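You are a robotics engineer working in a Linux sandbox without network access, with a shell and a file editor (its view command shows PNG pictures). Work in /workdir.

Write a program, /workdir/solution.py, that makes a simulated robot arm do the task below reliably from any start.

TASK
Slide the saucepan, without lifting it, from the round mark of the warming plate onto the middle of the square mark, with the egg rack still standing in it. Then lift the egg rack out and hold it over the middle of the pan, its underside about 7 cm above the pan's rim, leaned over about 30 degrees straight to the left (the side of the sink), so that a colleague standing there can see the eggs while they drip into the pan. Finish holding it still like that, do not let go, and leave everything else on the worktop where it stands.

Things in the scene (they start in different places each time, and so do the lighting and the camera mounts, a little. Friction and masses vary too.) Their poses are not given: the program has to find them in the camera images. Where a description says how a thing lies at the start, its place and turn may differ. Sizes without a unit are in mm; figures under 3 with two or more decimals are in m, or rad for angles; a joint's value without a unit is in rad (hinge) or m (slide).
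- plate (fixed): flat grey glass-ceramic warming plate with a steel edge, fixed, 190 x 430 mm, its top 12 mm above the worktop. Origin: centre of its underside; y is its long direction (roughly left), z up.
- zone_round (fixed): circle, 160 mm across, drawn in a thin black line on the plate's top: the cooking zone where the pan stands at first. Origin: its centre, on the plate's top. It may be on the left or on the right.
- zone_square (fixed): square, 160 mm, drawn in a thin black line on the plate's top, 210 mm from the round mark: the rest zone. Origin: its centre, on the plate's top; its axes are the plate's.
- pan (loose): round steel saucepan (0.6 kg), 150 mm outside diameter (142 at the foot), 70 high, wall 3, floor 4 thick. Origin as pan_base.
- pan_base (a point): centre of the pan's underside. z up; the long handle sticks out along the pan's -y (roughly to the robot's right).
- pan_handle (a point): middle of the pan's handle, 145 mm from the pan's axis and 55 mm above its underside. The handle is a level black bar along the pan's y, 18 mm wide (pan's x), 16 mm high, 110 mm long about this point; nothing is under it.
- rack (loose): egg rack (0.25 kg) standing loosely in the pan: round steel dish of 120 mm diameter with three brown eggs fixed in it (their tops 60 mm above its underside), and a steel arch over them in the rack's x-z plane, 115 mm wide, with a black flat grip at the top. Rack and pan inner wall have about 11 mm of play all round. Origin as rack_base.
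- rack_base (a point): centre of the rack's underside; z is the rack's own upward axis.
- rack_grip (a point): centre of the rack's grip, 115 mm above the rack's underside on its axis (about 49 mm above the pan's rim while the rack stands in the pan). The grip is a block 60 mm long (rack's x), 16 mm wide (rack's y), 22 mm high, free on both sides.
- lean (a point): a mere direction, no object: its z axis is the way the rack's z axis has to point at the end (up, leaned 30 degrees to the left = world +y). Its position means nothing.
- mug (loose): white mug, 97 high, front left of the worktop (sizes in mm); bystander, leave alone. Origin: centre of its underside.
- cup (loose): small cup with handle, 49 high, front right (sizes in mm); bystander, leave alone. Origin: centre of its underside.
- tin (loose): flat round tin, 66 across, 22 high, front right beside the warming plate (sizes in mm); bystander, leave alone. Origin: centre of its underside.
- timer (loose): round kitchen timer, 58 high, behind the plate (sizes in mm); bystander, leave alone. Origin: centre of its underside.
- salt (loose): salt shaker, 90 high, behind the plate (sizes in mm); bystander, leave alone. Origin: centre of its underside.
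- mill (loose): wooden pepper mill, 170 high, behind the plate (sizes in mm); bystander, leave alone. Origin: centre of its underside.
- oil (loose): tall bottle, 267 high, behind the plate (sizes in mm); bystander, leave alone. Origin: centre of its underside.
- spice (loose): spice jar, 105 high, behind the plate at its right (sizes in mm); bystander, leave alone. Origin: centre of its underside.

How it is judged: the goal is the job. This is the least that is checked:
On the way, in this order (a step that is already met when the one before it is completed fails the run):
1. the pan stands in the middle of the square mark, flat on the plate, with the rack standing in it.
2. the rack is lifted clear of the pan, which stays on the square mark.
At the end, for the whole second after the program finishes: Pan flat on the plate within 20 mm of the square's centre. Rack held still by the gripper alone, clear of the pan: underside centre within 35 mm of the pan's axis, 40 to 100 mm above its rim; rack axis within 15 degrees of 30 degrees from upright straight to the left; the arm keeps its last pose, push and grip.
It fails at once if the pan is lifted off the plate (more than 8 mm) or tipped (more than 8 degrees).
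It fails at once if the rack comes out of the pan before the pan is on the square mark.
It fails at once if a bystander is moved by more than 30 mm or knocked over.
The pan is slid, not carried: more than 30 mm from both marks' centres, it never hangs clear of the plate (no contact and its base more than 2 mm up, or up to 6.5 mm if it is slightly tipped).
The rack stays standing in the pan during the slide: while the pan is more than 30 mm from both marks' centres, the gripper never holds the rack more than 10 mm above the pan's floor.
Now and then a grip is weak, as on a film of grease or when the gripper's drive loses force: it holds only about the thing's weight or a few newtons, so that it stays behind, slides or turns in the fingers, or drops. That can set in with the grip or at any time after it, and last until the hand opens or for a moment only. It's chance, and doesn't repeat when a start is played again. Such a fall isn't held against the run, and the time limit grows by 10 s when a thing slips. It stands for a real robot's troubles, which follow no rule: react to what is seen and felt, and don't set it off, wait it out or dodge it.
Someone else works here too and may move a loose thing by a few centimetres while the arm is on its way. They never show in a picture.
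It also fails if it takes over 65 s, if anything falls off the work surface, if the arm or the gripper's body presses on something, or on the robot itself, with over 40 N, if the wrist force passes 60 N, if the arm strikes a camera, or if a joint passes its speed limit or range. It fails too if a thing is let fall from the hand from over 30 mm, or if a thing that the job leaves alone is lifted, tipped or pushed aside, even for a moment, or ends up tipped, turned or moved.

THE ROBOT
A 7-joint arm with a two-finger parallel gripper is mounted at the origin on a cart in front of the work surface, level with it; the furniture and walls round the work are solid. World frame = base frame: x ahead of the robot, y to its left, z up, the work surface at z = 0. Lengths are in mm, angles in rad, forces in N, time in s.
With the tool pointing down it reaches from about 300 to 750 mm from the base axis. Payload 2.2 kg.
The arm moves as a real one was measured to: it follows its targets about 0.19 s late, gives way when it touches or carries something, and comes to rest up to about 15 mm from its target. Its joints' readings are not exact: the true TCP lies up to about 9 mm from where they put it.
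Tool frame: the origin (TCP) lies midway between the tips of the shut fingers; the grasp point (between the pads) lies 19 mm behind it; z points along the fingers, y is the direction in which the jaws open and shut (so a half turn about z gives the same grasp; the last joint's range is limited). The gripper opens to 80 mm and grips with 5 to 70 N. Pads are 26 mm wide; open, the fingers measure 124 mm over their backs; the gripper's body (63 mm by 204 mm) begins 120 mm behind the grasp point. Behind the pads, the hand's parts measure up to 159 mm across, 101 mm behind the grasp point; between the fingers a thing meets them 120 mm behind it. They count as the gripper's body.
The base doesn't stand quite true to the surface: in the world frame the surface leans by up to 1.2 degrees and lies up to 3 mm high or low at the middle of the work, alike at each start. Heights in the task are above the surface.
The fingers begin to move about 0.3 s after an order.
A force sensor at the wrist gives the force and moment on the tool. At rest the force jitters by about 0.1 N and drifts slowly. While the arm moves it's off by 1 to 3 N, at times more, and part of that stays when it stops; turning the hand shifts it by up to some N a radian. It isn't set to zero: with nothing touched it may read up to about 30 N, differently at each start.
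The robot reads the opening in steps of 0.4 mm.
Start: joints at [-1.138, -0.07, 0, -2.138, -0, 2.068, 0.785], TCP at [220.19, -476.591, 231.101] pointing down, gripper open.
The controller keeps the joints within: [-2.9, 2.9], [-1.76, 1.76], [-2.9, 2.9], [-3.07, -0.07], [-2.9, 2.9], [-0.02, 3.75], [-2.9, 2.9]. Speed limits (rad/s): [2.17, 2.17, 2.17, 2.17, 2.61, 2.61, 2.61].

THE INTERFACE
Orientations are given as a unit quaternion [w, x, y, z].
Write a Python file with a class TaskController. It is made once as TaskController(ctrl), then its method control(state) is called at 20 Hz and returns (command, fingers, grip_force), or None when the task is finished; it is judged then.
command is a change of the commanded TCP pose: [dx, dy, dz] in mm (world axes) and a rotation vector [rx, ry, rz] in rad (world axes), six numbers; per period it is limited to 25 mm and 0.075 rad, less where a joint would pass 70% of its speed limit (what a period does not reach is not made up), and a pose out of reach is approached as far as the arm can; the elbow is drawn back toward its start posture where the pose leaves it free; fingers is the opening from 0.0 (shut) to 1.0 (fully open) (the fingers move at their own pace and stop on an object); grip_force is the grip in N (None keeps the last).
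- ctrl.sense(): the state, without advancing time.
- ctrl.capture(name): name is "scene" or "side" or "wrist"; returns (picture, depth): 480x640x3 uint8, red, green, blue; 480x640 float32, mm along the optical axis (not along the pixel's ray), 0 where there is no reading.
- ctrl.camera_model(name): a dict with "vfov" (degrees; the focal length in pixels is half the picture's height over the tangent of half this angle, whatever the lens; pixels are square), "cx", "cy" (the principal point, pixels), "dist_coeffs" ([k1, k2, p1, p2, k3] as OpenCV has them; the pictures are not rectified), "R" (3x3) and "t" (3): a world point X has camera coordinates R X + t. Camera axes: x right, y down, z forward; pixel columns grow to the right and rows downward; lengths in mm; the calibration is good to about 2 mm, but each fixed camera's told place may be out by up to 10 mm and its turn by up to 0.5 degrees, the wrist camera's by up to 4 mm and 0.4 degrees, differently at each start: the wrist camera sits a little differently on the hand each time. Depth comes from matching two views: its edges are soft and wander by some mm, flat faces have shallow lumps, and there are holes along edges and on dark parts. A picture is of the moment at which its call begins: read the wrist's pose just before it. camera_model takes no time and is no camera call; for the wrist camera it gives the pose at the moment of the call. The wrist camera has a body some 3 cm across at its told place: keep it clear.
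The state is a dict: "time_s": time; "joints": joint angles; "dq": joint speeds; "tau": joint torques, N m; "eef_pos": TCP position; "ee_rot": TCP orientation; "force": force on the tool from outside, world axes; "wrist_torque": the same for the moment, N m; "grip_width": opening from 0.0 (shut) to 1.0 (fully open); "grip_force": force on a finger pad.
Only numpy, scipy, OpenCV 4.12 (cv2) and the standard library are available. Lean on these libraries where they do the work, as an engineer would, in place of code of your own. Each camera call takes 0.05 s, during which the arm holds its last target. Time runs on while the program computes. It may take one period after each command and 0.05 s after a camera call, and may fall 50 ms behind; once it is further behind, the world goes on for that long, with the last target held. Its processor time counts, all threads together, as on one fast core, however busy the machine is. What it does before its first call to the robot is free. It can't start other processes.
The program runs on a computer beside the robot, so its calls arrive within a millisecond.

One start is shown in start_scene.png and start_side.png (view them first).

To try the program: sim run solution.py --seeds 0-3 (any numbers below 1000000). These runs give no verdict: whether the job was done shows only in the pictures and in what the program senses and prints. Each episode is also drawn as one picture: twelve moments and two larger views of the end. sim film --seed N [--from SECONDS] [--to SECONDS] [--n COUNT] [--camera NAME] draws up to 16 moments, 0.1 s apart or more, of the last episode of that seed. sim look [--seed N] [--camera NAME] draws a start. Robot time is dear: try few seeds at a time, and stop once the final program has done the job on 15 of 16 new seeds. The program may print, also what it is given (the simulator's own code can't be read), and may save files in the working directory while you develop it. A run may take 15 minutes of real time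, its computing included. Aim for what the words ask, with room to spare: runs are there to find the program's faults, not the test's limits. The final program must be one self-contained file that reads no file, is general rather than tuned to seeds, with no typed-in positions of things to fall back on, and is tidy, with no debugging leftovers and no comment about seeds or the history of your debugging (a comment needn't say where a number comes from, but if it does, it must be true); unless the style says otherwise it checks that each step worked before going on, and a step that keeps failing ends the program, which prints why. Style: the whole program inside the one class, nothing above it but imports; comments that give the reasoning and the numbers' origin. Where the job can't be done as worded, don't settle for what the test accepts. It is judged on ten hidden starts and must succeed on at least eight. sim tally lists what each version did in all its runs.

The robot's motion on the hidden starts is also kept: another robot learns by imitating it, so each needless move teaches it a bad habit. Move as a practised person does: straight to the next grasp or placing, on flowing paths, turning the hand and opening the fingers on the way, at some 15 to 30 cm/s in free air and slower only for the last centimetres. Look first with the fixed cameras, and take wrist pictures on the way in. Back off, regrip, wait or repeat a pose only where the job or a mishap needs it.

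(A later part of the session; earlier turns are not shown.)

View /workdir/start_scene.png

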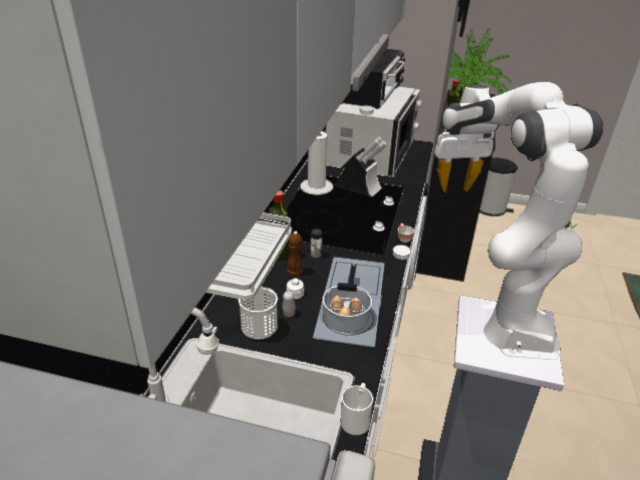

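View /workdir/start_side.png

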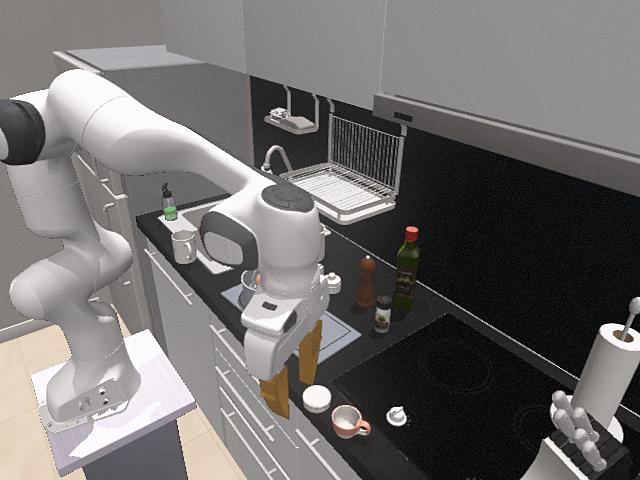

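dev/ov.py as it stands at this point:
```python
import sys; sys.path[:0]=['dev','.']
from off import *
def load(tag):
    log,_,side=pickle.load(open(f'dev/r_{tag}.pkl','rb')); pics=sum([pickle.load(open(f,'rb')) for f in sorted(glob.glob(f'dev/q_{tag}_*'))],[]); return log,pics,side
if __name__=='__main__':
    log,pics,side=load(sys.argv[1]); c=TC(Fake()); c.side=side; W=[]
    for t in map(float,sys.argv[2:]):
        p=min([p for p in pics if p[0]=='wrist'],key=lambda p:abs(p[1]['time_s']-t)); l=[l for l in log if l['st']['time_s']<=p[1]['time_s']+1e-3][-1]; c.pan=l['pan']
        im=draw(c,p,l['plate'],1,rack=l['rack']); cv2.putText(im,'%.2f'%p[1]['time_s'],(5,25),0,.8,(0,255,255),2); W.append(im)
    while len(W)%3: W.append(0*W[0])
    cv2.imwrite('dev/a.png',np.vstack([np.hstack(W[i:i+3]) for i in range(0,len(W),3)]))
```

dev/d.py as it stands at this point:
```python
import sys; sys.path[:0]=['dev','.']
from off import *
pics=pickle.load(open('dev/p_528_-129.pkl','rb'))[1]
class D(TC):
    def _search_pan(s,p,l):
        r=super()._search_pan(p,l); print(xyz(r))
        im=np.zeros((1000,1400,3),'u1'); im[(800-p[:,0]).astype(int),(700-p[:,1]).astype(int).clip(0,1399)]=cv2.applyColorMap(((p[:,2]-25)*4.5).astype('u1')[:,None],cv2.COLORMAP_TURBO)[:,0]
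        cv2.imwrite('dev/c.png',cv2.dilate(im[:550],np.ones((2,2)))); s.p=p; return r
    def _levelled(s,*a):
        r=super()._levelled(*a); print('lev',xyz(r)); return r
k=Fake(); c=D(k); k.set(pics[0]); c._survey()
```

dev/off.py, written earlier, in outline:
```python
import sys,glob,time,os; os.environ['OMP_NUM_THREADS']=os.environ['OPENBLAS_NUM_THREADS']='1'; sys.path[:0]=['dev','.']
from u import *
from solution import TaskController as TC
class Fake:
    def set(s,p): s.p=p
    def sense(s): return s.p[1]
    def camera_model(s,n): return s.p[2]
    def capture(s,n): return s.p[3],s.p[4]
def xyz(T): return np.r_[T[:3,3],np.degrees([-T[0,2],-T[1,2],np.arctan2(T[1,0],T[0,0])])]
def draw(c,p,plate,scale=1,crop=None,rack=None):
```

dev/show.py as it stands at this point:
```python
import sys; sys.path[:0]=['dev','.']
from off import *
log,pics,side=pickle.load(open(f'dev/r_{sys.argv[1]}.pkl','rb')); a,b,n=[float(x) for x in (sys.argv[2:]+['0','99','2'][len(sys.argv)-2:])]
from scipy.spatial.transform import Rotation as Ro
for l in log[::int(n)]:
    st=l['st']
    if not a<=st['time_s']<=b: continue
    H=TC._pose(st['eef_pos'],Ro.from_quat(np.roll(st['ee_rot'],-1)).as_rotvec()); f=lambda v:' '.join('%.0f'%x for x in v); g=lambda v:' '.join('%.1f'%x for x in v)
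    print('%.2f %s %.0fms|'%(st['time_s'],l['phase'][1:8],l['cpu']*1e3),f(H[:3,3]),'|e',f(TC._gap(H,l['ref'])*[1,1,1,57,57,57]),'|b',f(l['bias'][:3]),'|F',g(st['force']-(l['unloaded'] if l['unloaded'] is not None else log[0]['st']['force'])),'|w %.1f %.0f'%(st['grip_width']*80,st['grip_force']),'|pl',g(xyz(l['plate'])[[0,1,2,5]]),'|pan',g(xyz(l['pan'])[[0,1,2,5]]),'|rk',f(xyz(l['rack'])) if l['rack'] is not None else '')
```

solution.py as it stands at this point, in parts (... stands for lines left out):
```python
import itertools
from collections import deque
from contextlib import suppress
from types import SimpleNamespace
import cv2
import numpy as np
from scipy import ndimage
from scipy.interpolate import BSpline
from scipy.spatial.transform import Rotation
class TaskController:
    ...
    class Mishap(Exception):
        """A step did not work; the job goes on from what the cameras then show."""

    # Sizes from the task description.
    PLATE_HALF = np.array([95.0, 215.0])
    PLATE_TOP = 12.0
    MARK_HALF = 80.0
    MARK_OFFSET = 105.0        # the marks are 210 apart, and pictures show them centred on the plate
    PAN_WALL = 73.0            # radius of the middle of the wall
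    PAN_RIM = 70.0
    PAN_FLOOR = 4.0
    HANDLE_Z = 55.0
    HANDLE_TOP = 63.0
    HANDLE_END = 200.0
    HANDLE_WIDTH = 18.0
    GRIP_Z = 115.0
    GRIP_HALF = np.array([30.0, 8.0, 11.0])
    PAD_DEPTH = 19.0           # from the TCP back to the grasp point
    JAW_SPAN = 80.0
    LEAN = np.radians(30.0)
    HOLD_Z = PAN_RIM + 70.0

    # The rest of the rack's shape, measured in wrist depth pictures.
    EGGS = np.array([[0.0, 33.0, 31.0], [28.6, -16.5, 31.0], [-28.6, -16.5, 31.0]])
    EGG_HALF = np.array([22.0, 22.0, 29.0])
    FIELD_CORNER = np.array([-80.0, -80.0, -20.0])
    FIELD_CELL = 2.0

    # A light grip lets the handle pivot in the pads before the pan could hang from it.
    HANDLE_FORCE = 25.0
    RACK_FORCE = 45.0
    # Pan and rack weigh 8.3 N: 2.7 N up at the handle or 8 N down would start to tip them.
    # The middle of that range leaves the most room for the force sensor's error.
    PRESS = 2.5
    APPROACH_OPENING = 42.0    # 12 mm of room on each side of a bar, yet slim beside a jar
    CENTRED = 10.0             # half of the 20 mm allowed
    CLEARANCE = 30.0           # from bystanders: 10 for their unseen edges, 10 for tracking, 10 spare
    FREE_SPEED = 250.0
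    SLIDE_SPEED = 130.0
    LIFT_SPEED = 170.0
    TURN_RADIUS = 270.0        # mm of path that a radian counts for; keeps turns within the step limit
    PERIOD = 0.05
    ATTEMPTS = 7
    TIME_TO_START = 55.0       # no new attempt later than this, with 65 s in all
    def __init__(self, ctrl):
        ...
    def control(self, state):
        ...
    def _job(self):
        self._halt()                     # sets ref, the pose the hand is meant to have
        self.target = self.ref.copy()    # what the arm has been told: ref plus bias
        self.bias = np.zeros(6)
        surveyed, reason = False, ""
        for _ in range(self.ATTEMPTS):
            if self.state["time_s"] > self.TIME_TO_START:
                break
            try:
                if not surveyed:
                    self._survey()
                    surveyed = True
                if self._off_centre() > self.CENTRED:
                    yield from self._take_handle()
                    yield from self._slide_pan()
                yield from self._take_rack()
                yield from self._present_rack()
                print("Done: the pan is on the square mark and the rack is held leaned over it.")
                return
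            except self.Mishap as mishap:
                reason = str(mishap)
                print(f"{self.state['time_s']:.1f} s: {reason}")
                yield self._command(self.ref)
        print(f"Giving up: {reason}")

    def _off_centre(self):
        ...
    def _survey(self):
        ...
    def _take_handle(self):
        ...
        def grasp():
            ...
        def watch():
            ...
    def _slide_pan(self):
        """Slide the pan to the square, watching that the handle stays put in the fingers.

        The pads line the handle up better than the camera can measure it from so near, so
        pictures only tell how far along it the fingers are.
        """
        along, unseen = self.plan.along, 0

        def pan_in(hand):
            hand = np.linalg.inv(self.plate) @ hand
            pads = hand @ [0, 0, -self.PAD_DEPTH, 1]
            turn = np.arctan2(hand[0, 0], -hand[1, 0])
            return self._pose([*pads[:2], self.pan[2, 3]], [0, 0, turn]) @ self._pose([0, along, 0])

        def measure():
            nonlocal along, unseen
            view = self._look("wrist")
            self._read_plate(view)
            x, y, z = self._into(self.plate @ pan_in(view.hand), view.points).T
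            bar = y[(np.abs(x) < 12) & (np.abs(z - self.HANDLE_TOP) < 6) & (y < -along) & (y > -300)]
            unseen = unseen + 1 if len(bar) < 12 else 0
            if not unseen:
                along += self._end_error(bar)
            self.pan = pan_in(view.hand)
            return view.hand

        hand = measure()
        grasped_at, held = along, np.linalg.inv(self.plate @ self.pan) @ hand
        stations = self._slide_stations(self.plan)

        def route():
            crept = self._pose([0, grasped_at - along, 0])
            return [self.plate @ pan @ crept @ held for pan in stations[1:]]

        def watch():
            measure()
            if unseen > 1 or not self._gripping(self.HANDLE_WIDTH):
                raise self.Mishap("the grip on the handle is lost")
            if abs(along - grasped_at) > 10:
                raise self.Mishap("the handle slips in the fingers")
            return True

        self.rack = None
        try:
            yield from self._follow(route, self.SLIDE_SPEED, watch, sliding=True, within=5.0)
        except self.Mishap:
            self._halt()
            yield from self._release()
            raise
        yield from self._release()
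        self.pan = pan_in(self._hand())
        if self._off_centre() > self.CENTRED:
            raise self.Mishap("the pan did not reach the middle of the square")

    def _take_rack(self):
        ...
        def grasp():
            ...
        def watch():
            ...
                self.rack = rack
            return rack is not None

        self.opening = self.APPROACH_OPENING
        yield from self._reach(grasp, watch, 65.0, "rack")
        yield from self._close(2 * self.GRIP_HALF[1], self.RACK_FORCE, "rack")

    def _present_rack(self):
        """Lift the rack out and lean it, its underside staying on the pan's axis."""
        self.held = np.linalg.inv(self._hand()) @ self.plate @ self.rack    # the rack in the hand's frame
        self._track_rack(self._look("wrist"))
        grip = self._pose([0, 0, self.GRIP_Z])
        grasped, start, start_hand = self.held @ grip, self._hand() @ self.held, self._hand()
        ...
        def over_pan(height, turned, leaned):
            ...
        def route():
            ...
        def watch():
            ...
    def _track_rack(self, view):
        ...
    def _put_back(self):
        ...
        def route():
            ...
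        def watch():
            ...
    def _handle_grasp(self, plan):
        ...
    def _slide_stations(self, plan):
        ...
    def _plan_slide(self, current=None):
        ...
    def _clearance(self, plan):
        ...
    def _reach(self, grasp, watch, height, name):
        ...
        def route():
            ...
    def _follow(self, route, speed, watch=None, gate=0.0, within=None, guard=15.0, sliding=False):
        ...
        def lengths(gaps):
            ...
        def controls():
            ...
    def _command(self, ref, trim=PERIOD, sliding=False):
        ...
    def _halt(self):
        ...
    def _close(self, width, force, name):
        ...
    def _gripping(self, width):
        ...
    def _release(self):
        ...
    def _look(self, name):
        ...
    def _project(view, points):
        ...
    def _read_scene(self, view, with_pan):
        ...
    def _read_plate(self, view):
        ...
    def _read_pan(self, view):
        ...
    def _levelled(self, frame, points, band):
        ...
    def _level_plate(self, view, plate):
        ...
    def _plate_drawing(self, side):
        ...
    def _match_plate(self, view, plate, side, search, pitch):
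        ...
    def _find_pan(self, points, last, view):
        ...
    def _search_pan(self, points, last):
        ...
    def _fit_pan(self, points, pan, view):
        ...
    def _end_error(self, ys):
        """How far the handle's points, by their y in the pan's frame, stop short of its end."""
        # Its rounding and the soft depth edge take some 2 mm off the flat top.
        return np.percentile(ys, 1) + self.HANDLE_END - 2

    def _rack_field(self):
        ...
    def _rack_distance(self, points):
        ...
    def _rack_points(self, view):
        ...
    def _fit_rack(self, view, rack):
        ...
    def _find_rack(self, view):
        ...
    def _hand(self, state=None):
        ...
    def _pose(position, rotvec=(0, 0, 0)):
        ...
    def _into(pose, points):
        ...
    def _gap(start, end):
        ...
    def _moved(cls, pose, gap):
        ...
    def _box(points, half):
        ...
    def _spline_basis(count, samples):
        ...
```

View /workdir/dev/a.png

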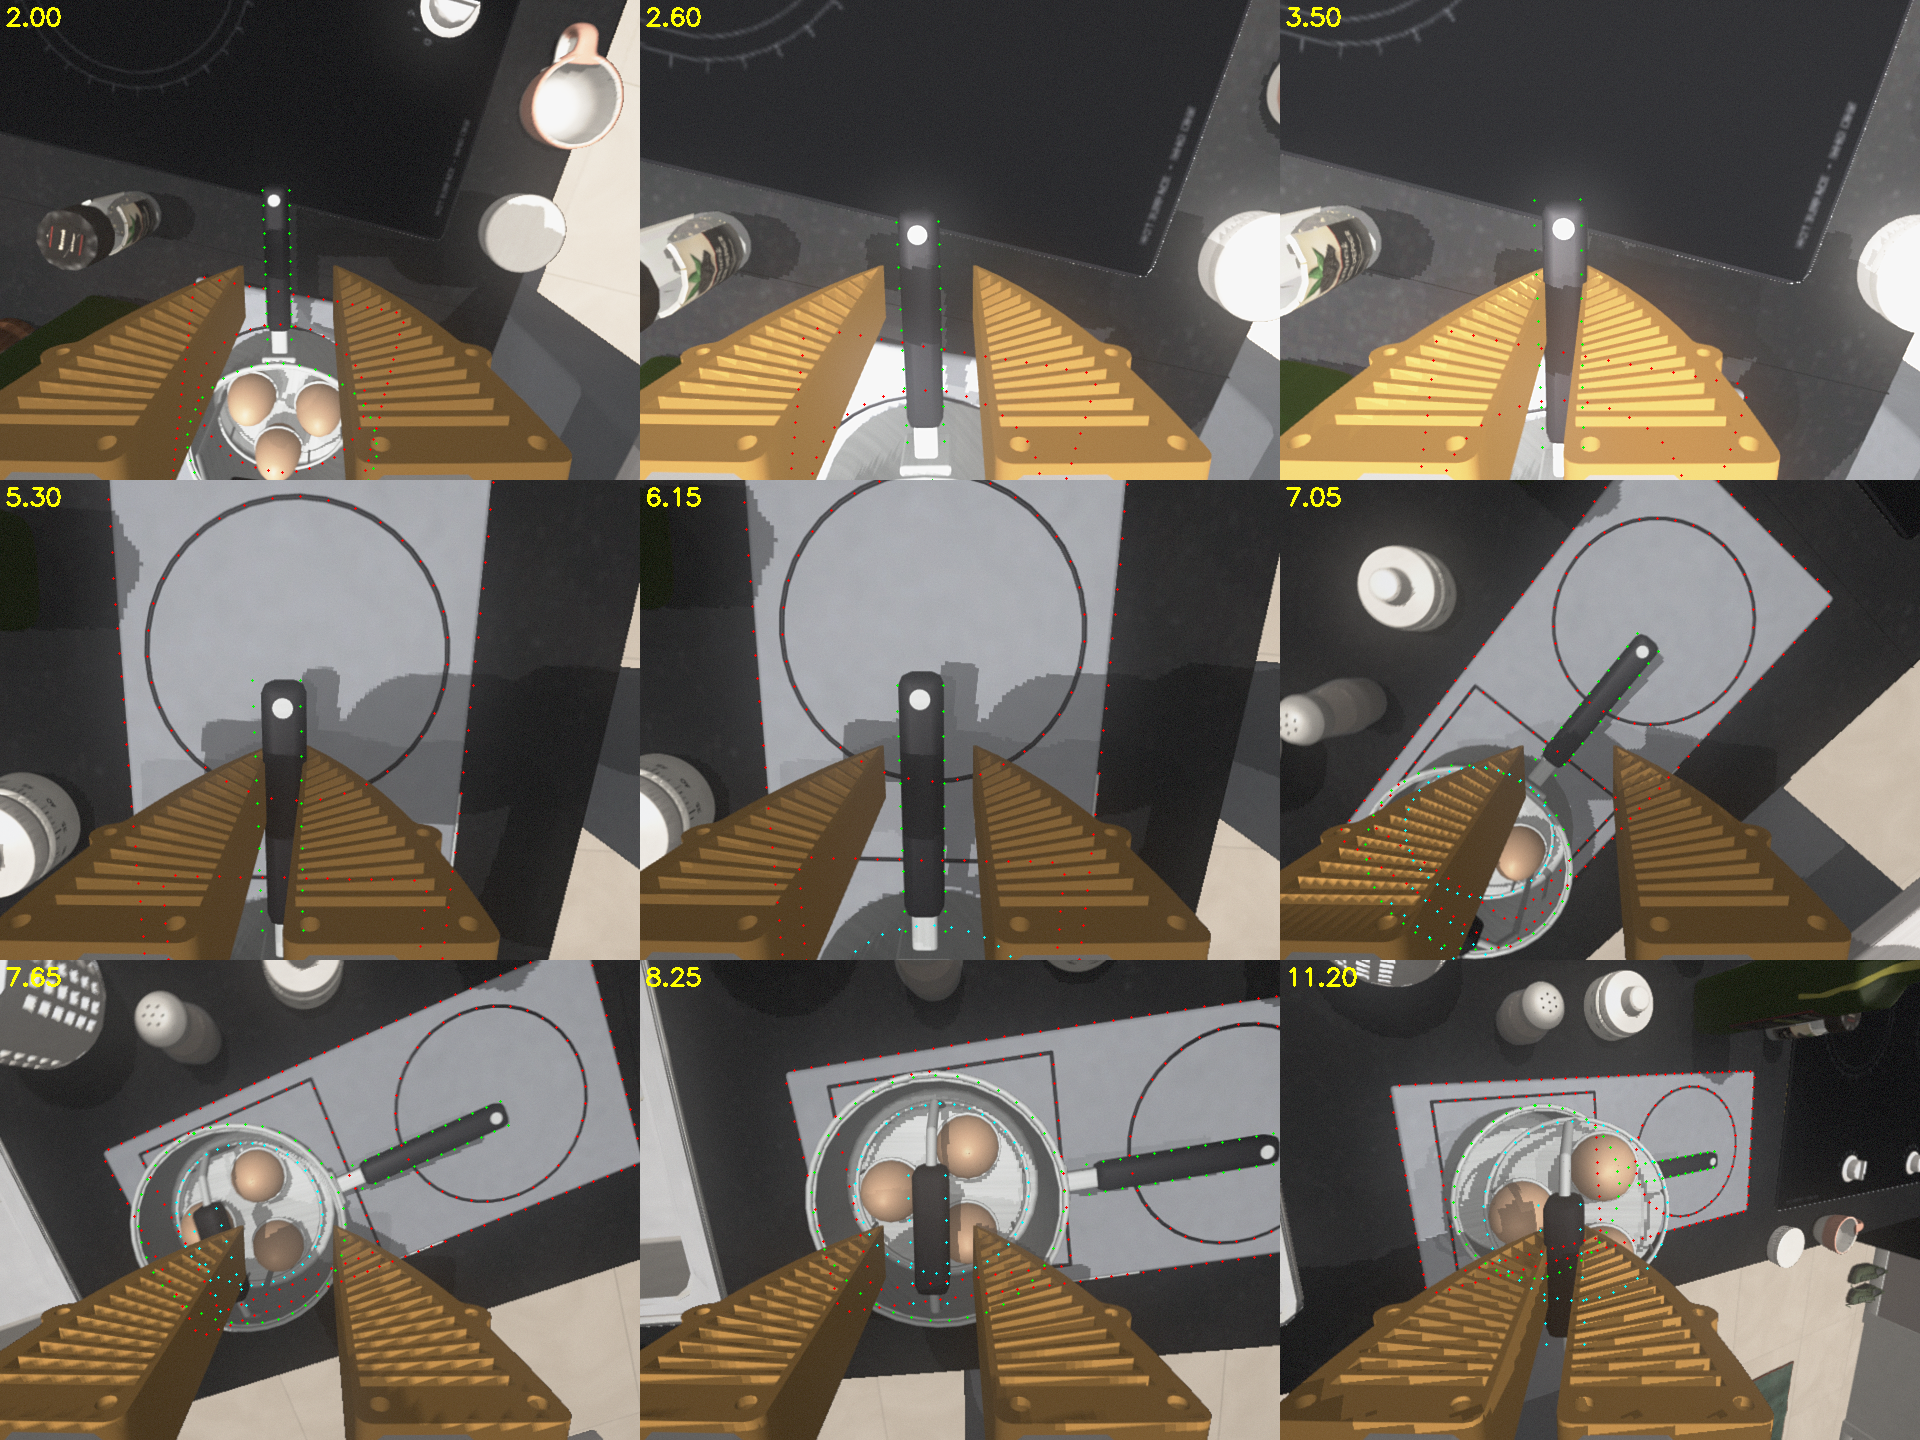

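```bash
cd /workdir; cat > dev/d.py <<'E'
import sys; sys.path[:0]=['dev','.']
from ov import *
from scipy.optimize import least_squares
k=Fake(); c=TC(k)
for tag in('527_-6','484_47','476_-53','479_-53'):
  log,pics,side=load(tag); c.side=side; c.rays={}
  for p in pics:
    t=p[1]['time_s']; l=[l for l in log if l['st']['time_s']<=t+1e-3][-1]
    if p[0]!='wrist' or not(1.6<t<3.7 or 5.2<t<8.4) or int(t/.15)%2: continue
    k.set(p); v=c._look('wrist'); x,y,z=c._into(l['plate']@l['pan'],v.points).T; r=np.hypot(x,y)
    cam=c._into(l['plate']@l['pan'],-p[2]['R'].T@p[2]['t']); out=(x*(cam[0]-x)+y*(cam[1]-y))>0
    w=(abs(r-73)<8)&((abs(x)>16)|(y>0)); med=lambda m:np.median(r[m]) if m.sum()>10 else np.nan
    b=(abs(x)<12)&(y<-95)&(y>-240)&(abs(z-63)<3)
    print(tag,'%.2f'%t,l['phase'][1:8],xyz(l['pan'])[:2],'in',np.array([med(w&~out&(abs(z-h)<7)) for h in(15,35,55)]),'out',np.array([med(w&out&(abs(z-h)<7)) for h in(15,35,55)]),'rim',np.array([med(w&(z>68)&(z<75)&q) for q in(y<-40,y>40,x>40)]),'end',np.percentile(y[b],1).round(1) if b.any() else '')
E
python3 dev/d.py
```

```text
527_-6 1.85 take_ha [  -7.1 -114.5] in [73.4 73.3 73.3] out [71.  71.1 71.1] rim [72.7  nan  nan] end -202.1
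527_-6 2.15 take_ha [  -6.9 -113.5] in [72.6 73.  72.6] out [71.4 71.4 71.6] rim [73.2  nan 74.6] end -202.5
527_-6 2.45 take_ha [  -6.4 -111.4] in [nan nan nan] out [71.8 72.2 71.9] rim [73.5  nan 74.5] end -201.7
527_-6 3.30 slide_p [  -4.8 -115.3] in [nan nan nan] out [66.7 66.5 66.8] rim [nan nan nan] end -197.1
527_-6 3.35 slide_p [  -4.8 -115.3] in [nan nan nan] out [66.9 66.5 66.7] rim [nan nan nan] end -197.8
527_-6 3.65 slide_p [  -3.9 -113.4] in [nan nan nan] out [66.4 66.2  nan] rim [nan nan nan] end -197.8
527_-6 6.00 take_ra [ -2.5 112.5] in [nan nan nan] out [71.9 72.  72.4] rim [nan nan nan] end -203.0
527_-6 6.30 take_ra [ -3.4 111.8] in [nan nan nan] out [72.1 72.3 72. ] rim [74. nan nan] end -202.1
527_-6 6.60 take_ra [ -1.5 111.8] in [nan nan nan] out [71.3 71.7 71.8] rim [74. nan nan] end -201.9
527_-6 6.90 take_ra [ -1.4 111.2] in [73.5 73.6 72.9] out [71.2 71.4 71.3] rim [73.2  nan  nan] end -201.0
527_-6 7.20 take_ra [ -2.2 110.4] in [71.7 72.6 72.4] out [70.8 71.  71.3] rim [72.6 76.1 73.7] end -200.3
527_-6 7.50 take_ra [ -1.5 111.2] in [72.3 72.4 72.8] out [nan nan nan] rim [72.3 74.5 73.4] end -199.3
527_-6 7.80 take_ra [ -1.5 112.4] in [72.3 72.4 72.9] out [nan nan nan] rim [72.3 74.5 73.4] end -199.9
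527_-6 8.10 take_ra [ -1.4 114. ] in [71.9 72.1 72.6] out [nan nan nan] rim [72.6 74.5 73.3] end -200.2
484_47 1.85 take_ha [  -7.5 -101.9] in [73.1 73.5 72.5] out [71.  71.3 71.6] rim [73.  75.6 74.7] end -201.7
484_47 2.15 take_ha [  -7.6 -101.9] in [73.6 73.9 73.2] out [70.9 71.2 71.8] rim [73.  74.6 73.8] end -202.0
484_47 2.45 take_ha [  -8.8 -101.5] in [73.4 73.6  nan] out [71.5 71.6 72.1] rim [73.5  nan  nan] end -202.0
484_47 3.30 slide_p [  -6.5 -104.5] in [nan nan nan] out [nan nan nan] rim [nan nan nan] end -197.8
484_47 3.35 slide_p [  -6.5 -104.5] in [nan nan nan] out [nan nan nan] rim [nan nan nan] end -198.0
484_47 3.65 slide_p [  -6.2 -103.2] in [nan nan nan] out [nan nan nan] rim [nan nan nan] end -197.6
484_47 6.00 take_ra [ -4.9 110.1] in [nan nan nan] out [71.6 71.9 72.1] rim [73.6  nan  nan] end -201.7
484_47 6.30 take_ra [ -6.4 108.4] in [75.6  nan  nan] out [71.8 72.1 72.3] rim [73.9  nan 74.6] end -200.3
484_47 6.60 take_ra [ -2.4 110.4] in [73.  73.8  nan] out [71.  71.5 72. ] rim [73.1  nan  nan] end -202.0
484_47 6.90 take_ra [ -3.7 109.4] in [72.1 73.3 72.7] out [70.4 70.8 71.3] rim [72.9 77.1 73.4] end -201.6
484_47 7.20 take_ra [ -3.6 109.5] in [71.9 72.8 73.1] out [nan nan nan] rim [72.6 76.  73.9] end -200.1
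484_47 7.50 take_ra [ -3.4 110.3] in [72.8 72.7 72.9] out [nan nan nan] rim [72.5 75.1 73.6] end -199.9
484_47 7.80 take_ra [ -3.2 111.7] in [72.2 72.6 73.2] out [nan nan nan] rim [72.9 74.9 73.4] end -200.3
484_47 8.10 take_ra [ -3.  111.6] in [72.4 72.9 73.1] out [nan nan nan] rim [72.5 74.9 73.3] end -201.7
476_-53 1.90 take_ha [-4.1 99.4] in [72. nan nan] out [71.7 71.8 71.7] rim [73.4  nan 73.2] end -202.4
476_-53 2.20 take_ha [-4.3 98.3] in [72.8 72.7 72.9] out [70.7 70.9 71. ] rim [72.9  nan 73.2] end -202.1
476_-53 2.50 take_ha [-4.8 98.3] in [72.6 73.2 72.5] out [71.2 71.4 71.8] rim [73.4  nan 73.8] end -201.1
476_-53 2.80 take_ha [-5.7 98.3] in [nan nan nan] out [71.2 71.9 72.3] rim [74.   nan 74.6] end -201.2
476_-53 3.60 slide_p [-3.8 93.8] in [nan nan nan] out [66.6 67.  67.3] rim [69. nan nan] end -197.0
476_-53 5.40 slide_p [  1.4 -98. ] in [nan nan nan] out [67.8 67.9 68.1] rim [nan nan nan] end -198.0
476_-53 6.10 take_ra [  -0.5 -103.5] in [nan nan nan] out [72.  72.  72.3] rim [74.3  nan  nan] end -201.9
476_-53 6.40 take_ra [  -0.4 -104.1] in [nan nan nan] out [71.6 72.2 72.1] rim [73.9  nan 74.5] end -201.6
476_-53 6.70 take_ra [   1.4 -104.3] in [72.1 72.7  nan] out [71.9 71.7 72. ] rim [73.5  nan  nan] end -201.7
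476_-53 7.00 take_ra [   1.5 -105.4] in [72.4 73.2 73.2] out [71.1 71.3 71.6] rim [73.1 75.9  nan] end -201.1
476_-53 7.30 take_ra [   1.  -105.7] in [72.2 72.5 72. ] out [ nan 71.7 71.9] rim [72.8 75.9 73.4] end -199.7
476_-53 7.60 take_ra [   1.4 -106. ] in [72.2 72.4 72.7] out [nan nan nan] rim [72.4 75.2 73.4] end -199.7
476_-53 7.90 take_ra [   1.9 -105.2] in [72.2 72.5 73. ] out [nan nan nan] rim [72.5 74.9 73.2] end -200.4
476_-53 8.20 take_ra [   2.  -104.8] in [72.1 72.3 72.8] out [nan nan nan] rim [72.5 74.4 73.2] end -200.5
479_-53 1.85 take_ha [  -1.6 -108.2] in [73.3 73.2  nan] out [71.4 71.8 72.3] rim [73.8  nan 74.1] end -200.7
479_-53 2.15 take_ha [  -2.  -108.3] in [nan nan nan] out [72.6 72.4 72.4] rim [nan nan nan] end -201.6
479_-53 3.10 slide_p [  -0.7 -112.2] in [nan nan nan] out [67.3 67.3 67.6] rim [nan nan nan] end -197.3
479_-53 3.40 slide_p [  -0.6 -101.1] in [nan nan nan] out [67.4 67.3 67.6] rim [nan nan nan] end -198.0
479_-53 5.45 take_ra [ -2.6 110. ] in [nan nan nan] out [72.4 72.4 72.1] rim [nan nan nan] end -201.2
479_-53 5.75 take_ra [  0.4 111.9] in [nan nan nan] out [72.1 72.3 72.2] rim [nan nan nan] end -202.5
479_-53 6.05 take_ra [  1.1 111.6] in [72.5  nan  nan] out [71.5 71.9 72.2] rim [73.7  nan 74.4] end -201.8
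479_-53 6.35 take_ra [  4.8 110.9] in [73.1 73.1 72.6] out [71.3 72.  71.7] rim [73.4  nan  nan] end -201.2
479_-53 6.65 take_ra [  3.  110.4] in [71.9 72.8 71.7] out [71.  71.7 71.9] rim [73.3 75.4 73. ] end -200.4
479_-53 6.95 take_ra [  2.7 110.3] in [72.3 72.5 72.6] out [70.8 71.  71.2] rim [72.6 74.9 73.5] end -200.1
479_-53 7.25 take_ra [  3.3 111.2] in [71.6 72.2 72.7] out [nan nan nan] rim [72.4 74.7 73.1] end -199.5
479_-53 7.55 take_ra [  3.1 111.6] in [71.9 72.5 72.9] out [nan nan nan] rim [72.3 74.6 72.9] end -200.0
479_-53 7.85 take_ra [  3.  114.3] in [72.  72.1 72.5] out [nan nan nan] rim [72.4 74.3 73.1] end -200.1
```

```bash
cd /workdir; python3 - <<'E'
exec(open('dev/ed.py').read())
rep("    PAN_WALL = 73.0            # radius of the middle of the wall\n","")
rep("""    # The rest of the rack's shape, measured in wrist depth pictures.
""","""    # Measured in wrist depth pictures: the wall's radius, seen from in or outside, and the eggs.
    PAN_WALL = 72.0
""")
rep("""        # Its rounding and the soft depth edge take some 2 mm off the flat top.
        return np.percentile(ys, 1) + self.HANDLE_END - 2""","""        # In wrist depth pictures the handle measures 1.5 mm longer than it is.
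        return np.percentile(ys, 1) + self.HANDLE_END + 1.5""")
rep("""        hand = measure()
        grasped_at, held = along, np.linalg.inv(self.plate @ self.pan) @ hand
        stations = self._slide_stations(self.plan)

        def route():
            crept = self._pose([0, grasped_at - along, 0])
            return [self.plate @ pan @ crept @ held for pan in stations[1:]]
""","""        start = measure()
        grasped_at, stations = along, self._slide_stations(self.plan)

        def route():
            held = np.linalg.inv(self.plate @ pan_in(start)) @ start
            return [self.plate @ pan @ held for pan in stations[1:]]
""")
save()
E
sed -i 's/^KEEP=True/KEEP=False/' dev/tail.py; rm dev/q_* dev/r_*; cat solution.py dev/tail.py > dev/logged.py; sim run dev/logged.py --seeds 30-37 | grep -v drawn
```

```text
seed 30: ran (12.81 s, 0.06 s of it while the program computed)
  peaks (forces smoothed over 0.04 s; joint_speed as a share of its limit): {'wrist_N': 3.52, 'joint_speed': 0.41}
  printed:
    Done: the pan is on the square mark and the rack is held leaned over it.
    493_-45 take_handle@0.0 close@3.1 slide_pan@3.7 release@5.6 take_rack@6.1 close@8.5 present_rack@9.1
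    side -1 plan 135.0 0 False 0 67
    pan off [2.9 1.5] rack [ -5.8  -2.4 141.3] axis [-0.2 30.3]
seed 31: ran (12.45 s, 0.05 s of it while the program computed)
  peaks (forces smoothed over 0.04 s; joint_speed as a share of its limit): {'wrist_N': 4.17, 'joint_speed': 0.42}
  printed:
    Done: the pan is on the square mark and the rack is held leaned over it.
    491_-24 take_handle@0.0 close@2.5 slide_pan@3.1 release@5.1 take_rack@5.5 close@8.1 present_rack@8.7
    side 1 plan 155.0 0 False 0 53
    pan off [-0.4  7.9] rack [  5.    3.1 134.2] axis [ 0.5 30. ]
seed 32: ran (12.55 s, 0.05 s of it while the program computed)
  peaks (forces smoothed over 0.04 s; joint_speed as a share of its limit): {'wrist_N': 4.75, 'joint_speed': 0.43}
  printed:
    Done: the pan is on the square mark and the rack is held leaned over it.
    527_-68 take_handle@0.0 close@2.5 slide_pan@3.1 release@5.2 take_rack@5.7 close@8.2 present_rack@8.8
    side 1 plan 155.0 0 False 0 36
    pan off [2.  9.4] rack [  5.8  -1.2 136.7] axis [ 0.3 30.2]
seed 33: ran (13.1 s, 0.05 s of it while the program computed)
  peaks (forces smoothed over 0.04 s; joint_speed as a share of its limit): {'wrist_N': 4.48, 'joint_speed': 0.41}
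  printed:
    Done: the pan is on the square mark and the rack is held leaned over it.
    486_59 take_handle@0.0 close@3.4 slide_pan@4.0 release@5.9 take_rack@6.3 close@8.9 present_rack@9.6
    side -1 plan 135.0 0 False 0 84
    pan off [6.6 3.6] rack [  3.   -0.9 137.8] axis [ 0.5 29.9]
seed 34: ran (13.59 s, 0.09 s of it while the program computed)
  peaks (forces smoothed over 0.04 s; joint_speed as a share of its limit): {'wrist_N': 4.37, 'joint_speed': 0.41}
  printed:
    Done: the pan is on the square mark and the rack is held leaned over it.
    533_62 take_handle@0.0 close@3.6 slide_pan@4.2 release@6.3 take_rack@6.7 close@9.2 present_rack@9.9
    side -1 plan 135.0 -20 False 0 39
    pan off [-0.9  5.1] rack [  2.2  -0.4 138.8] axis [ 0.2 30.1]
seed 35: ran (12.6 s, 0.05 s of it while the program computed)
  peaks (forces smoothed over 0.04 s; joint_speed as a share of its limit): {'wrist_N': 4.52, 'joint_speed': 0.41}
  printed:
    Done: the pan is on the square mark and the rack is held leaned over it.
    472_54 take_handle@0.0 close@2.6 slide_pan@3.2 release@5.2 take_rack@5.7 close@8.2 present_rack@8.9
    side 1 plan 155.0 0 False 0 77
    pan off [0.3 9.5] rack [  8.8   4.9 133.5] axis [ 0.6 30.4]
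seed 36: ran (13.51 s, 0.06 s of it while the program computed)
  peaks (forces smoothed over 0.04 s; joint_speed as a share of its limit): {'wrist_N': 4.77, 'joint_speed': 0.41}
  printed:
    Done: the pan is on the square mark and the rack is held leaned over it.
    489_-8 take_handle@0.0 close@3.2 slide_pan@3.8 release@5.9 take_rack@6.4 close@9.0 present_rack@9.7
    side -1 plan 135.0 0 False 0 41
    pan off [5.3 5.1] rack [ -0.7  -2.5 142. ] axis [-0.4 30.4]
seed 37: ran (12.9 s, 0.05 s of it while the program computed)
  peaks (forces smoothed over 0.04 s; joint_speed as a share of its limit): {'wrist_N': 3.75, 'joint_speed': 0.42}
  printed:
    Done: the pan is on the square mark and the rack is held leaned over it.
    518_-62 take_handle@0.0 close@3.1 slide_pan@3.7 release@5.7 take_rack@6.1 close@8.5 present_rack@9.2
    side -1 plan 135.0 0 False 0 34
    pan off [4.3 3.6] rack [ -5.1  -2.1 142.6] axis [-0.2 30.4]
8 run
```

```bash
cd /workdir; cat > dev/sum.py <<'E'
import sys; sys.path[:0]=['dev','.']
from off import *
for f in sorted(glob.glob('dev/r_*.pkl'),key=os.path.getmtime):
    log,_,side=pickle.load(open(f,'rb')); sq=[0,105*side]
    def last(ph): 
        L=[l for l in log if l['phase']==ph]; return L[-1] if L else log[0]
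    first=lambda ph:[l for l in log if l['phase']==ph][0]
    A=np.array([l['pan'][:2,3] for l in log if l['phase']=='_take_handle']); T=[l for l in log if l['phase']=='_take_rack']
    S=[l for l in log if l['phase']=='_slide_pan']; Fz=[l['st']['force'][2]-l['unloaded'][2] for l in S]
    print(f[6:-4].ljust(9),side,'moved',(A[-1]-A[0]),'rel',T[0]['pan'][:2,3]-sq,T[4]['pan'][:2,3]-sq,'mid',T[-14]['pan'][:2,3]-sq,'top',T[-1]['pan'][:2,3]-sq,'end',log[-1]['pan'][:2,3]-sq,'Fz %.1f %.1f'%(min(Fz),max(Fz)),'cpu',int(np.percentile([l['cpu'] for l in log],97)*1e3),'e',last('_release')['ref'][:3,3]-last('_release')['st']['eef_pos'])
E
python3 dev/sum.py; python3 dev/show.py 472_54 4.4 6.4 1
```

```text
491_-24   1 moved [ 6.6 -1.2] rel [-3.3  2.6] [-1.9  3.2] mid [-2.1  3.4] top [-2.   6.1] end [-0.4  7.9] Fz -2.3 3.5 cpu 52 e [ 1.7 -1.5 -1.4]
493_-45   -1 moved [ 0.7 -4.2] rel [-1.2 -0.9] [-0.2 -0.6] mid [ 1.7 -3. ] top [ 2.  -1.3] end [2.9 1.5] Fz -1.0 1.9 cpu 45 e [-0.4  2.2  3.5]
533_62    -1 moved [ 2.2 -2.6] rel [-3.8  0.9] [-3.5  0.8] mid [-3.2  0.7] top [-2.3  2.4] end [-0.9  5.1] Fz -0.7 3.1 cpu 49 e [4.9 0.4 2.2]
527_-68   1 moved [1.7 0.5] rel [-0.1  3.2] [0.5 4.1] mid [1.6 2.8] top [1.6 6.8] end [2.  9.4] Fz -1.3 3.5 cpu 43 e [ 1.1 -1.3 -1.9]
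486_59    -1 moved [ 0.6 -7.6] rel [ 2.3 -0.4] [ 3.5 -0.3] mid [ 5.1 -1.6] top [ 5.6 -0.6] end [6.6 3.6] Fz -2.0 3.7 cpu 48 e [-4.2  2.9  2.1]
472_54    1 moved [ 1.1 -2.4] rel [-2.5  3.6] [-0.3  3.9] mid [-0.5  4.6] top [0.1 6.8] end [0.3 9.5] Fz -1.7 4.2 cpu 44 e [ 1.2 -1.7 -1.6]
518_-62   -1 moved [ 1.5 -4.6] rel [1.6 0.3] [1.3 0.2] mid [ 3. -1.] top [3.3 0.7] end [4.3 3.6] Fz -2.1 2.4 cpu 45 e [-0.6  1.8  3.1]
489_-8    -1 moved [-0.7 -4.6] rel [1.2 0.1] [2.5 0.3] mid [3.7 0.3] top [4.1 1.4] end [5.3 5.1] Fz -0.9 2.6 cpu 45 e [-3.4  1.6  3.1]
4.45 slide_p 2ms| 458 -82 43 |e -2 40 -2 0 0 -0 |b -4 4 1 |F -0.2 -2.9 3.2 |w 15.7 25 |pl 479.3 64.5 9.5 5.1 |pan -3.2 -8.4 -0.6 -11.6 |rk 
4.50 slide_p 23ms| 457 -75 43 |e -2 43 -2 0 -0 -0 |b -4 5 1 |F -0.0 -2.7 3.2 |w 15.7 25 |pl 479.6 65.0 10.0 5.0 |pan -3.1 13.2 -0.6 -11.6 |rk 
4.60 slide_p 2ms| 456 -61 43 |e -2 39 -2 -0 -0 -0 |b -4 5 1 |F -0.6 -2.4 2.3 |w 15.7 25 |pl 479.6 65.0 10.0 5.0 |pan -3.1 13.2 -0.6 -11.6 |rk 
4.65 slide_p 23ms| 455 -54 43 |e -2 42 -2 -0 -0 -0 |b -4 5 1 |F -0.5 -2.0 3.0 |w 15.7 25 |pl 479.6 65.3 10.4 5.0 |pan -2.8 33.0 -0.6 -11.8 |rk 
4.75 slide_p 2ms| 454 -41 43 |e -1 38 -2 -0 -0 -0 |b -3 6 1 |F -0.4 -2.7 2.9 |w 15.7 25 |pl 479.6 65.3 10.4 5.0 |pan -2.8 33.0 -0.6 -11.8 |rk 
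4.80 slide_p 23ms| 454 -34 43 |e -2 39 -2 -0 -0 -0 |b -3 6 1 |F -0.5 -2.7 2.9 |w 15.7 25 |pl 479.8 65.8 10.6 5.0 |pan -2.1 53.1 -0.6 -11.8 |rk 
4.90 slide_p 3ms| 453 -21 43 |e -1 31 -2 -0 -0 0 |b -3 6 1 |F 0.1 -1.4 3.1 |w 15.7 25 |pl 479.8 65.8 10.6 5.0 |pan -2.1 53.1 -0.6 -11.8 |rk 
4.95 slide_p 27ms| 453 -14 43 |e -1 29 -2 -0 -0 0 |b -3 6 2 |F -0.0 -1.6 3.2 |w 15.7 25 |pl 479.7 66.3 10.9 5.0 |pan -1.2 73.0 -0.6 -11.9 |rk 
5.05 slide_p 1ms| 452 -1 43 |e -1 19 -2 -0 -0 0 |b -3 7 2 |F 0.4 -2.2 2.6 |w 15.7 25 |pl 479.7 66.3 10.9 5.0 |pan -1.2 73.0 -0.6 -11.9 |rk 
5.10 slide_p 27ms| 452 4 43 |e -0 14 -2 -0 -0 0 |b -3 7 2 |F 0.3 -1.9 2.8 |w 15.7 25 |pl 479.7 65.6 11.1 5.1 |pan -0.3 91.4 -0.6 -12.0 |rk 
5.20 slide_p 3ms| 451 12 43 |e 0 5 -2 -0 -0 0 |b -3 7 2 |F 0.1 -1.2 2.8 |w 15.7 25 |pl 479.7 65.6 11.1 5.1 |pan -0.3 91.4 -0.6 -12.0 |rk 
5.25 release 1ms| 451 15 43 |e 0 2 -2 -0 -0 0 |b -3 7 2 |F 0.2 -1.2 2.8 |w 15.7 25 |pl 479.7 65.6 11.1 5.1 |pan -0.3 91.4 -0.6 -12.0 |rk 
5.30 release 1ms| 451 17 43 |e 0 0 -2 -0 -0 0 |b -3 7 2 |F -0.1 -1.3 2.3 |w 15.7 25 |pl 479.7 65.6 11.1 5.1 |pan -0.3 91.4 -0.6 -12.0 |rk 
5.35 release 1ms| 451 18 43 |e 1 -1 -2 -0 -0 0 |b -3 7 2 |F -0.2 -1.7 2.5 |w 15.7 25 |pl 479.7 65.6 11.1 5.1 |pan -0.3 91.4 -0.6 -12.0 |rk 
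5.40 release 1ms| 451 19 43 |e 1 -1 -2 -0 -0 -0 |b -3 7 2 |F -0.1 -1.8 2.5 |w 15.7 25 |pl 479.7 65.6 11.1 5.1 |pan -0.3 91.4 -0.6 -12.0 |rk 
5.45 release 1ms| 451 19 43 |e 1 -1 -2 -0 -0 -0 |b -3 7 2 |F -0.2 -1.0 2.8 |w 15.7 25 |pl 479.7 65.6 11.1 5.1 |pan -0.3 91.4 -0.6 -12.0 |rk 
5.50 release 0ms| 451 19 43 |e 1 -1 -2 -0 -0 -0 |b -3 7 2 |F -0.2 -1.4 2.9 |w 15.7 25 |pl 479.7 65.6 11.1 5.1 |pan -0.3 91.4 -0.6 -12.0 |rk 
5.55 release 0ms| 451 19 43 |e 1 -1 -2 -0 -0 -0 |b -3 7 2 |F -0.3 -1.3 2.9 |w 15.7 25 |pl 479.7 65.6 11.1 5.1 |pan -0.3 91.4 -0.6 -12.0 |rk 
5.60 release 1ms| 451 19 43 |e 1 -1 -2 0 -0 0 |b -3 7 2 |F 0.6 -0.9 1.0 |w 18.1 0 |pl 479.7 65.6 11.1 5.1 |pan -0.3 91.4 -0.6 -12.0 |rk 
5.65 release 1ms| 450 19 43 |e 1 -2 -2 -0 -0 0 |b -3 7 2 |F 0.3 -0.7 0.5 |w 22.0 0 |pl 479.7 65.6 11.1 5.1 |pan -0.3 91.4 -0.6 -12.0 |rk 
5.70 take_ra 32ms| 449 20 42 |e 2 -2 2 -0 -0 0 |b -2 6 1 |F -0.0 -0.1 0.4 |w 26.5 0 |pl 479.7 65.7 11.4 5.2 |pan -2.5 108.6 -0.3 -11.4 |rk -2 107 3 -0 -0 -12
5.80 take_ra 2ms| 447 21 41 |e 4 -3 10 -0 -0 0 |b -1 6 2 |F -0.2 -0.2 -0.1 |w 36.3 0 |pl 479.7 65.7 11.4 5.2 |pan -2.5 108.6 -0.3 -11.4 |rk -2 107 3 -0 -0 -12
5.85 take_ra 32ms| 447 21 41 |e 5 -3 21 -0 -0 1 |b -0 5 2 |F -0.2 -0.3 -0.3 |w 40.1 0 |pl 479.6 65.6 11.5 5.3 |pan -0.5 109.1 -0.3 -12.2 |rk -2 107 3 -0 -0 -12
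5.95 take_ra 3ms| 447 21 41 |e 4 -2 34 -0 -0 3 |b 1 4 2 |F -0.2 -0.5 -0.4 |w 41.9 0 |pl 479.6 65.6 11.5 5.3 |pan -0.5 109.1 -0.3 -12.2 |rk -2 107 3 -0 -0 -12
6.00 take_ra 35ms| 448 21 42 |e 4 -0 48 -0 -0 6 |b 1 3 3 |F -0.4 -0.5 -0.9 |w 41.9 0 |pl 479.6 65.7 11.5 5.4 |pan -0.3 108.9 -0.3 -12.1 |rk -2 107 3 -0 -0 -12
6.10 take_ra 2ms| 451 21 49 |e 1 2 55 -0 0 10 |b 2 2 3 |F -0.8 -0.4 -1.1 |w 41.9 0 |pl 479.6 65.7 11.5 5.4 |pan -0.3 108.9 -0.3 -12.1 |rk -2 107 3 -0 -0 -12
6.15 take_ra 40ms| 452 21 55 |e -0 5 61 -0 1 13 |b 1 2 4 |F -0.0 -0.5 -1.1 |w 41.9 0 |pl 479.5 65.3 11.6 5.3 |pan -0.4 108.9 -0.2 -12.1 |rk -2 107 3 -0 -0 -12
6.25 take_ra 2ms| 454 21 71 |e -2 7 54 -0 1 14 |b 1 1 4 |F -0.1 -0.0 -0.6 |w 41.9 0 |pl 479.5 65.3 11.6 5.3 |pan -0.4 108.9 -0.2 -12.1 |rk -2 107 3 -0 -0 -12
6.30 take_ra 51ms| 456 21 82 |e -3 9 52 -0 1 16 |b 0 1 5 |F 0.6 -0.9 -0.7 |w 41.9 0 |pl 479.4 64.4 11.6 5.2 |pan -0.2 108.7 -0.2 -12.0 |rk -2 107 3 -0 -0 -12
6.40 take_ra 3ms| 457 23 102 |e -4 11 39 0 1 14 |b -1 1 5 |F -0.5 -0.5 0.0 |w 41.9 0 |pl 479.4 64.4 11.6 5.2 |pan -0.2 108.7 -0.2 -12.0 |rk -2 107 3 -0 -0 -12
```

```bash
cd /workdir; python3 - <<'E'
exec(open('dev/ed.py').read())
rep("CENTRED = 10.0             # half of the 20 mm allowed","CENTRED = 12.0             # of the 20 mm allowed; the pan is measured to about 4")
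save()
E
cat > dev/fault.py <<'E'

_Logged=TaskController
class TaskController(_Logged):
    slack=0; shift=np.array([25.,-22.,0])
    def hook(s,out):
        if s.slack==0:
            if MODE=='handle' and s.phase=='_slide_pan' and s._off_centre()<ARG: s.slack=1
            if MODE=='rack' and s.phase=='_present_rack' and s.ref[2,3]-s.plate[2,3]>ARG: s.slack=1
            if s.slack: print('slack at',s.state['time_s'])
        if s.slack==1:
            if out[1]>0: s.slack=2
            else: return out[0],WIDTH/80,out[2]
        return out
    def control(s,st):
        if s.slack==1: st=dict(st,grip_force=s.force,grip_width=min(st['grip_width'],.2))
        return super().control(st)
    def _find_pan(s,p,last,view):
        r=super()._find_pan(p,last,view)
        if MODE=='move' and r is not None and last is not None and s.slack==0:
            if s.state['eef_pos'][2]<ARG: s.slack=2; print('shift ends',s.state['time_s'])
            else: r=s._moved(r,[*s.shift,0,0,.1])
        return r
E
mk(){ (cat solution.py dev/tail.py; echo "MODE,ARG,WIDTH='$1',$2,$3"; cat dev/fault.py) > dev/f_$1$2.py; }; declare -f mk > dev/mk.sh
mk handle 170 20; mk rack 90 19; mk rack 215 19; mk move 125 0; rm dev/r_* dev/q_*
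sim run dev/f_handle170.py --seeds 30,31; sim run dev/f_rack90.py --seeds 32; sim run dev/f_rack215.py --seeds 33,35; sim run dev/f_move125.py --seeds 36
```

```text
seed 30: ran (15.07 s, 0.12 s of it while the program computed)
  peaks (forces smoothed over 0.04 s; joint_speed as a share of its limit): {'wrist_N': 3.75, 'joint_speed': 0.4}
  printed:
    slack at 4.3083
    5.3 s: the handle slips in the fingers
    Done: the pan is on the square mark and the rack is held leaned over it.
    493_-45 take_handle@0.0 close@3.1 slide_pan@3.7 release@4.9 take_handle@5.4 close@5.8 slide_pan@6.4 release@7.7 take_rack@8.1 close@10.5 present_rack@11.2
    side -1 plan 135.0 0 False 0 59
    pan off [7.6 3.8] rack [ -3.5  -1.8 143.8] axis [-0.2 30.1]
seed 31: ran (14.67 s, 0.07 s of it while the program computed)
  peaks (forces smoothed over 0.04 s; joint_speed as a share of its limit): {'wrist_N': 4.19, 'joint_speed': 0.42}
  printed:
    slack at 3.9167
    4.9 s: the handle slips in the fingers
    Done: the pan is on the square mark and the rack is held leaned over it.
    491_-24 take_handle@0.0 close@2.5 slide_pan@3.1 release@4.5 take_handle@5.0 close@5.4 slide_pan@6.0 release@7.2 take_rack@7.7 close@10.2 present_rack@10.8
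    side 1 plan 155.0 0 False 0 60
    pan off [-0.3  6. ] rack [  5.9   3.6 135.2] axis [ 0.5 30.1]
seed 30 drawn, picture: /workdir/pics/film_25_30.png
seed 31 drawn, picture: /workdir/pics/film_25_31.png
2 run
seed 32: ran (24.65 s)
  peaks (forces smoothed over 0.04 s; joint_speed as a share of its limit): {'wrist_N': 23.09, 'joint_speed': 0.43}
  printed:
    slack at 8.75
    9.7 s: the rack slips in the fingers
    11.8 s: the rack slips in the fingers
    14.3 s: the fingers did not get hold of the rack
    16.6 s: the fingers did not get hold of the rack
    18.8 s: the fingers did not get hold of the rack
    21.1 s: the fingers did not get hold of the rack
    23.3 s: the fingers did not get hold of the rack
    Giving up: the fingers did not get hold of the rack
    527_-68 take_handle@0.0 close@2.5 slide_pan@3.0 release@5.2 take_rack@5.6 close@8.1 present_rack@8.8 put_back@9.2 release@9.2 take_rack@9.8 close@10.1 present_rack@10.7 put_back@11.2 release@11.2 take_rack@11.9 close@12.2 release@13.7 take_rack@14.3 close@14.4 release@15.9 take_rack@16.6 close@16.7 release@18.2 take_rack@18.9 close@18.9 release@20.4 take_rack@21.1 close@21.2 release@22.7
    side 1 plan 155.0 0 False 0 36
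    pan off [9.  5.7] rack [ -6.  -12.2   4.4] axis [-0.6  0.7]
seed 32 drawn, picture: /workdir/pics/film_26_32.png
1 run
seed 33: ran (20.01 s, 0.06 s of it while the program computed)
  peaks (forces smoothed over 0.04 s; joint_speed as a share of its limit): {'wrist_N': 20.14, 'joint_speed': 0.45}
  printed:
    slack at 10.7
    13.3 s: the grip on the rack is lost
    Done: the pan is on the square mark and the rack is held leaned over it.
    486_59 take_handle@0.0 close@3.3 slide_pan@3.9 release@5.8 take_rack@6.3 close@8.8 present_rack@9.5 put_back@11.4 release@12.9 take_rack@13.4 close@15.6 present_rack@16.2
    side -1 plan 135.0 0 False 0 84
    pan off [7.8 5.4] rack [  3.   -0.6 138.5] axis [ 0.3 30.1]
seed 35: ran (28.65 s)
  peaks (forces smoothed over 0.04 s; joint_speed as a share of its limit): {'wrist_N': 13.15, 'joint_speed': 0.48}
  printed:
    slack at 10.2
    12.8 s: the grip on the rack is lost
    16.1 s: the fingers did not get hold of the rack
    18.3 s: the fingers did not get hold of the rack
    20.6 s: the fingers did not get hold of the rack
    22.8 s: the fingers did not get hold of the rack
    25.1 s: the fingers did not get hold of the rack
    27.3 s: the fingers did not get hold of the rack
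    Giving up: the fingers did not get hold of the rack
    472_54 take_handle@0.0 close@2.6 slide_pan@3.2 release@5.2 take_rack@5.7 close@8.2 present_rack@8.8 put_back@10.8 release@12.4 take_rack@12.9 close@13.9 release@15.4 take_rack@16.1 close@16.2 release@17.7 take_rack@18.4 close@18.4 release@19.9 take_rack@20.6 close@20.7 release@22.2 take_rack@22.9 close@22.9 release@24.4 take_rack@25.1 close@25.2 release@26.7
    side 1 plan 155.0 0 False 0 77
    pan off [-0.4  8. ] rack [  3.4   7.5 129.2] axis [ 0.3 27.8]
seed 33 drawn, picture: /workdir/pics/film_28_33.png
seed 35 drawn, picture: /workdir/pics/film_28_35.png
2 run
seed 36: ran (16.77 s, 0.47 s of it while the program computed)
  peaks (forces smoothed over 0.04 s; joint_speed as a share of its limit): {'wrist_N': 6.33, 'joint_speed': 0.51}
  printed:
    shift ends 3.0667
    5.1 s: on the way to the handle, the wrist camera does not show it steadily
    Done: the pan is on the square mark and the rack is held leaned over it.
    489_-8 take_handle@0.0 take_handle@5.2 close@6.5 slide_pan@7.1 release@9.2 take_rack@9.7 close@12.4 present_rack@13.0
    side -1 plan 135.0 0 False 0 29
    pan off [-2.3  8.2] rack [  0.3  -1.  143.2] axis [-0.6 30.6]
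seed 36 drawn, picture: /workdir/pics/film_29_36.png
1 run
```

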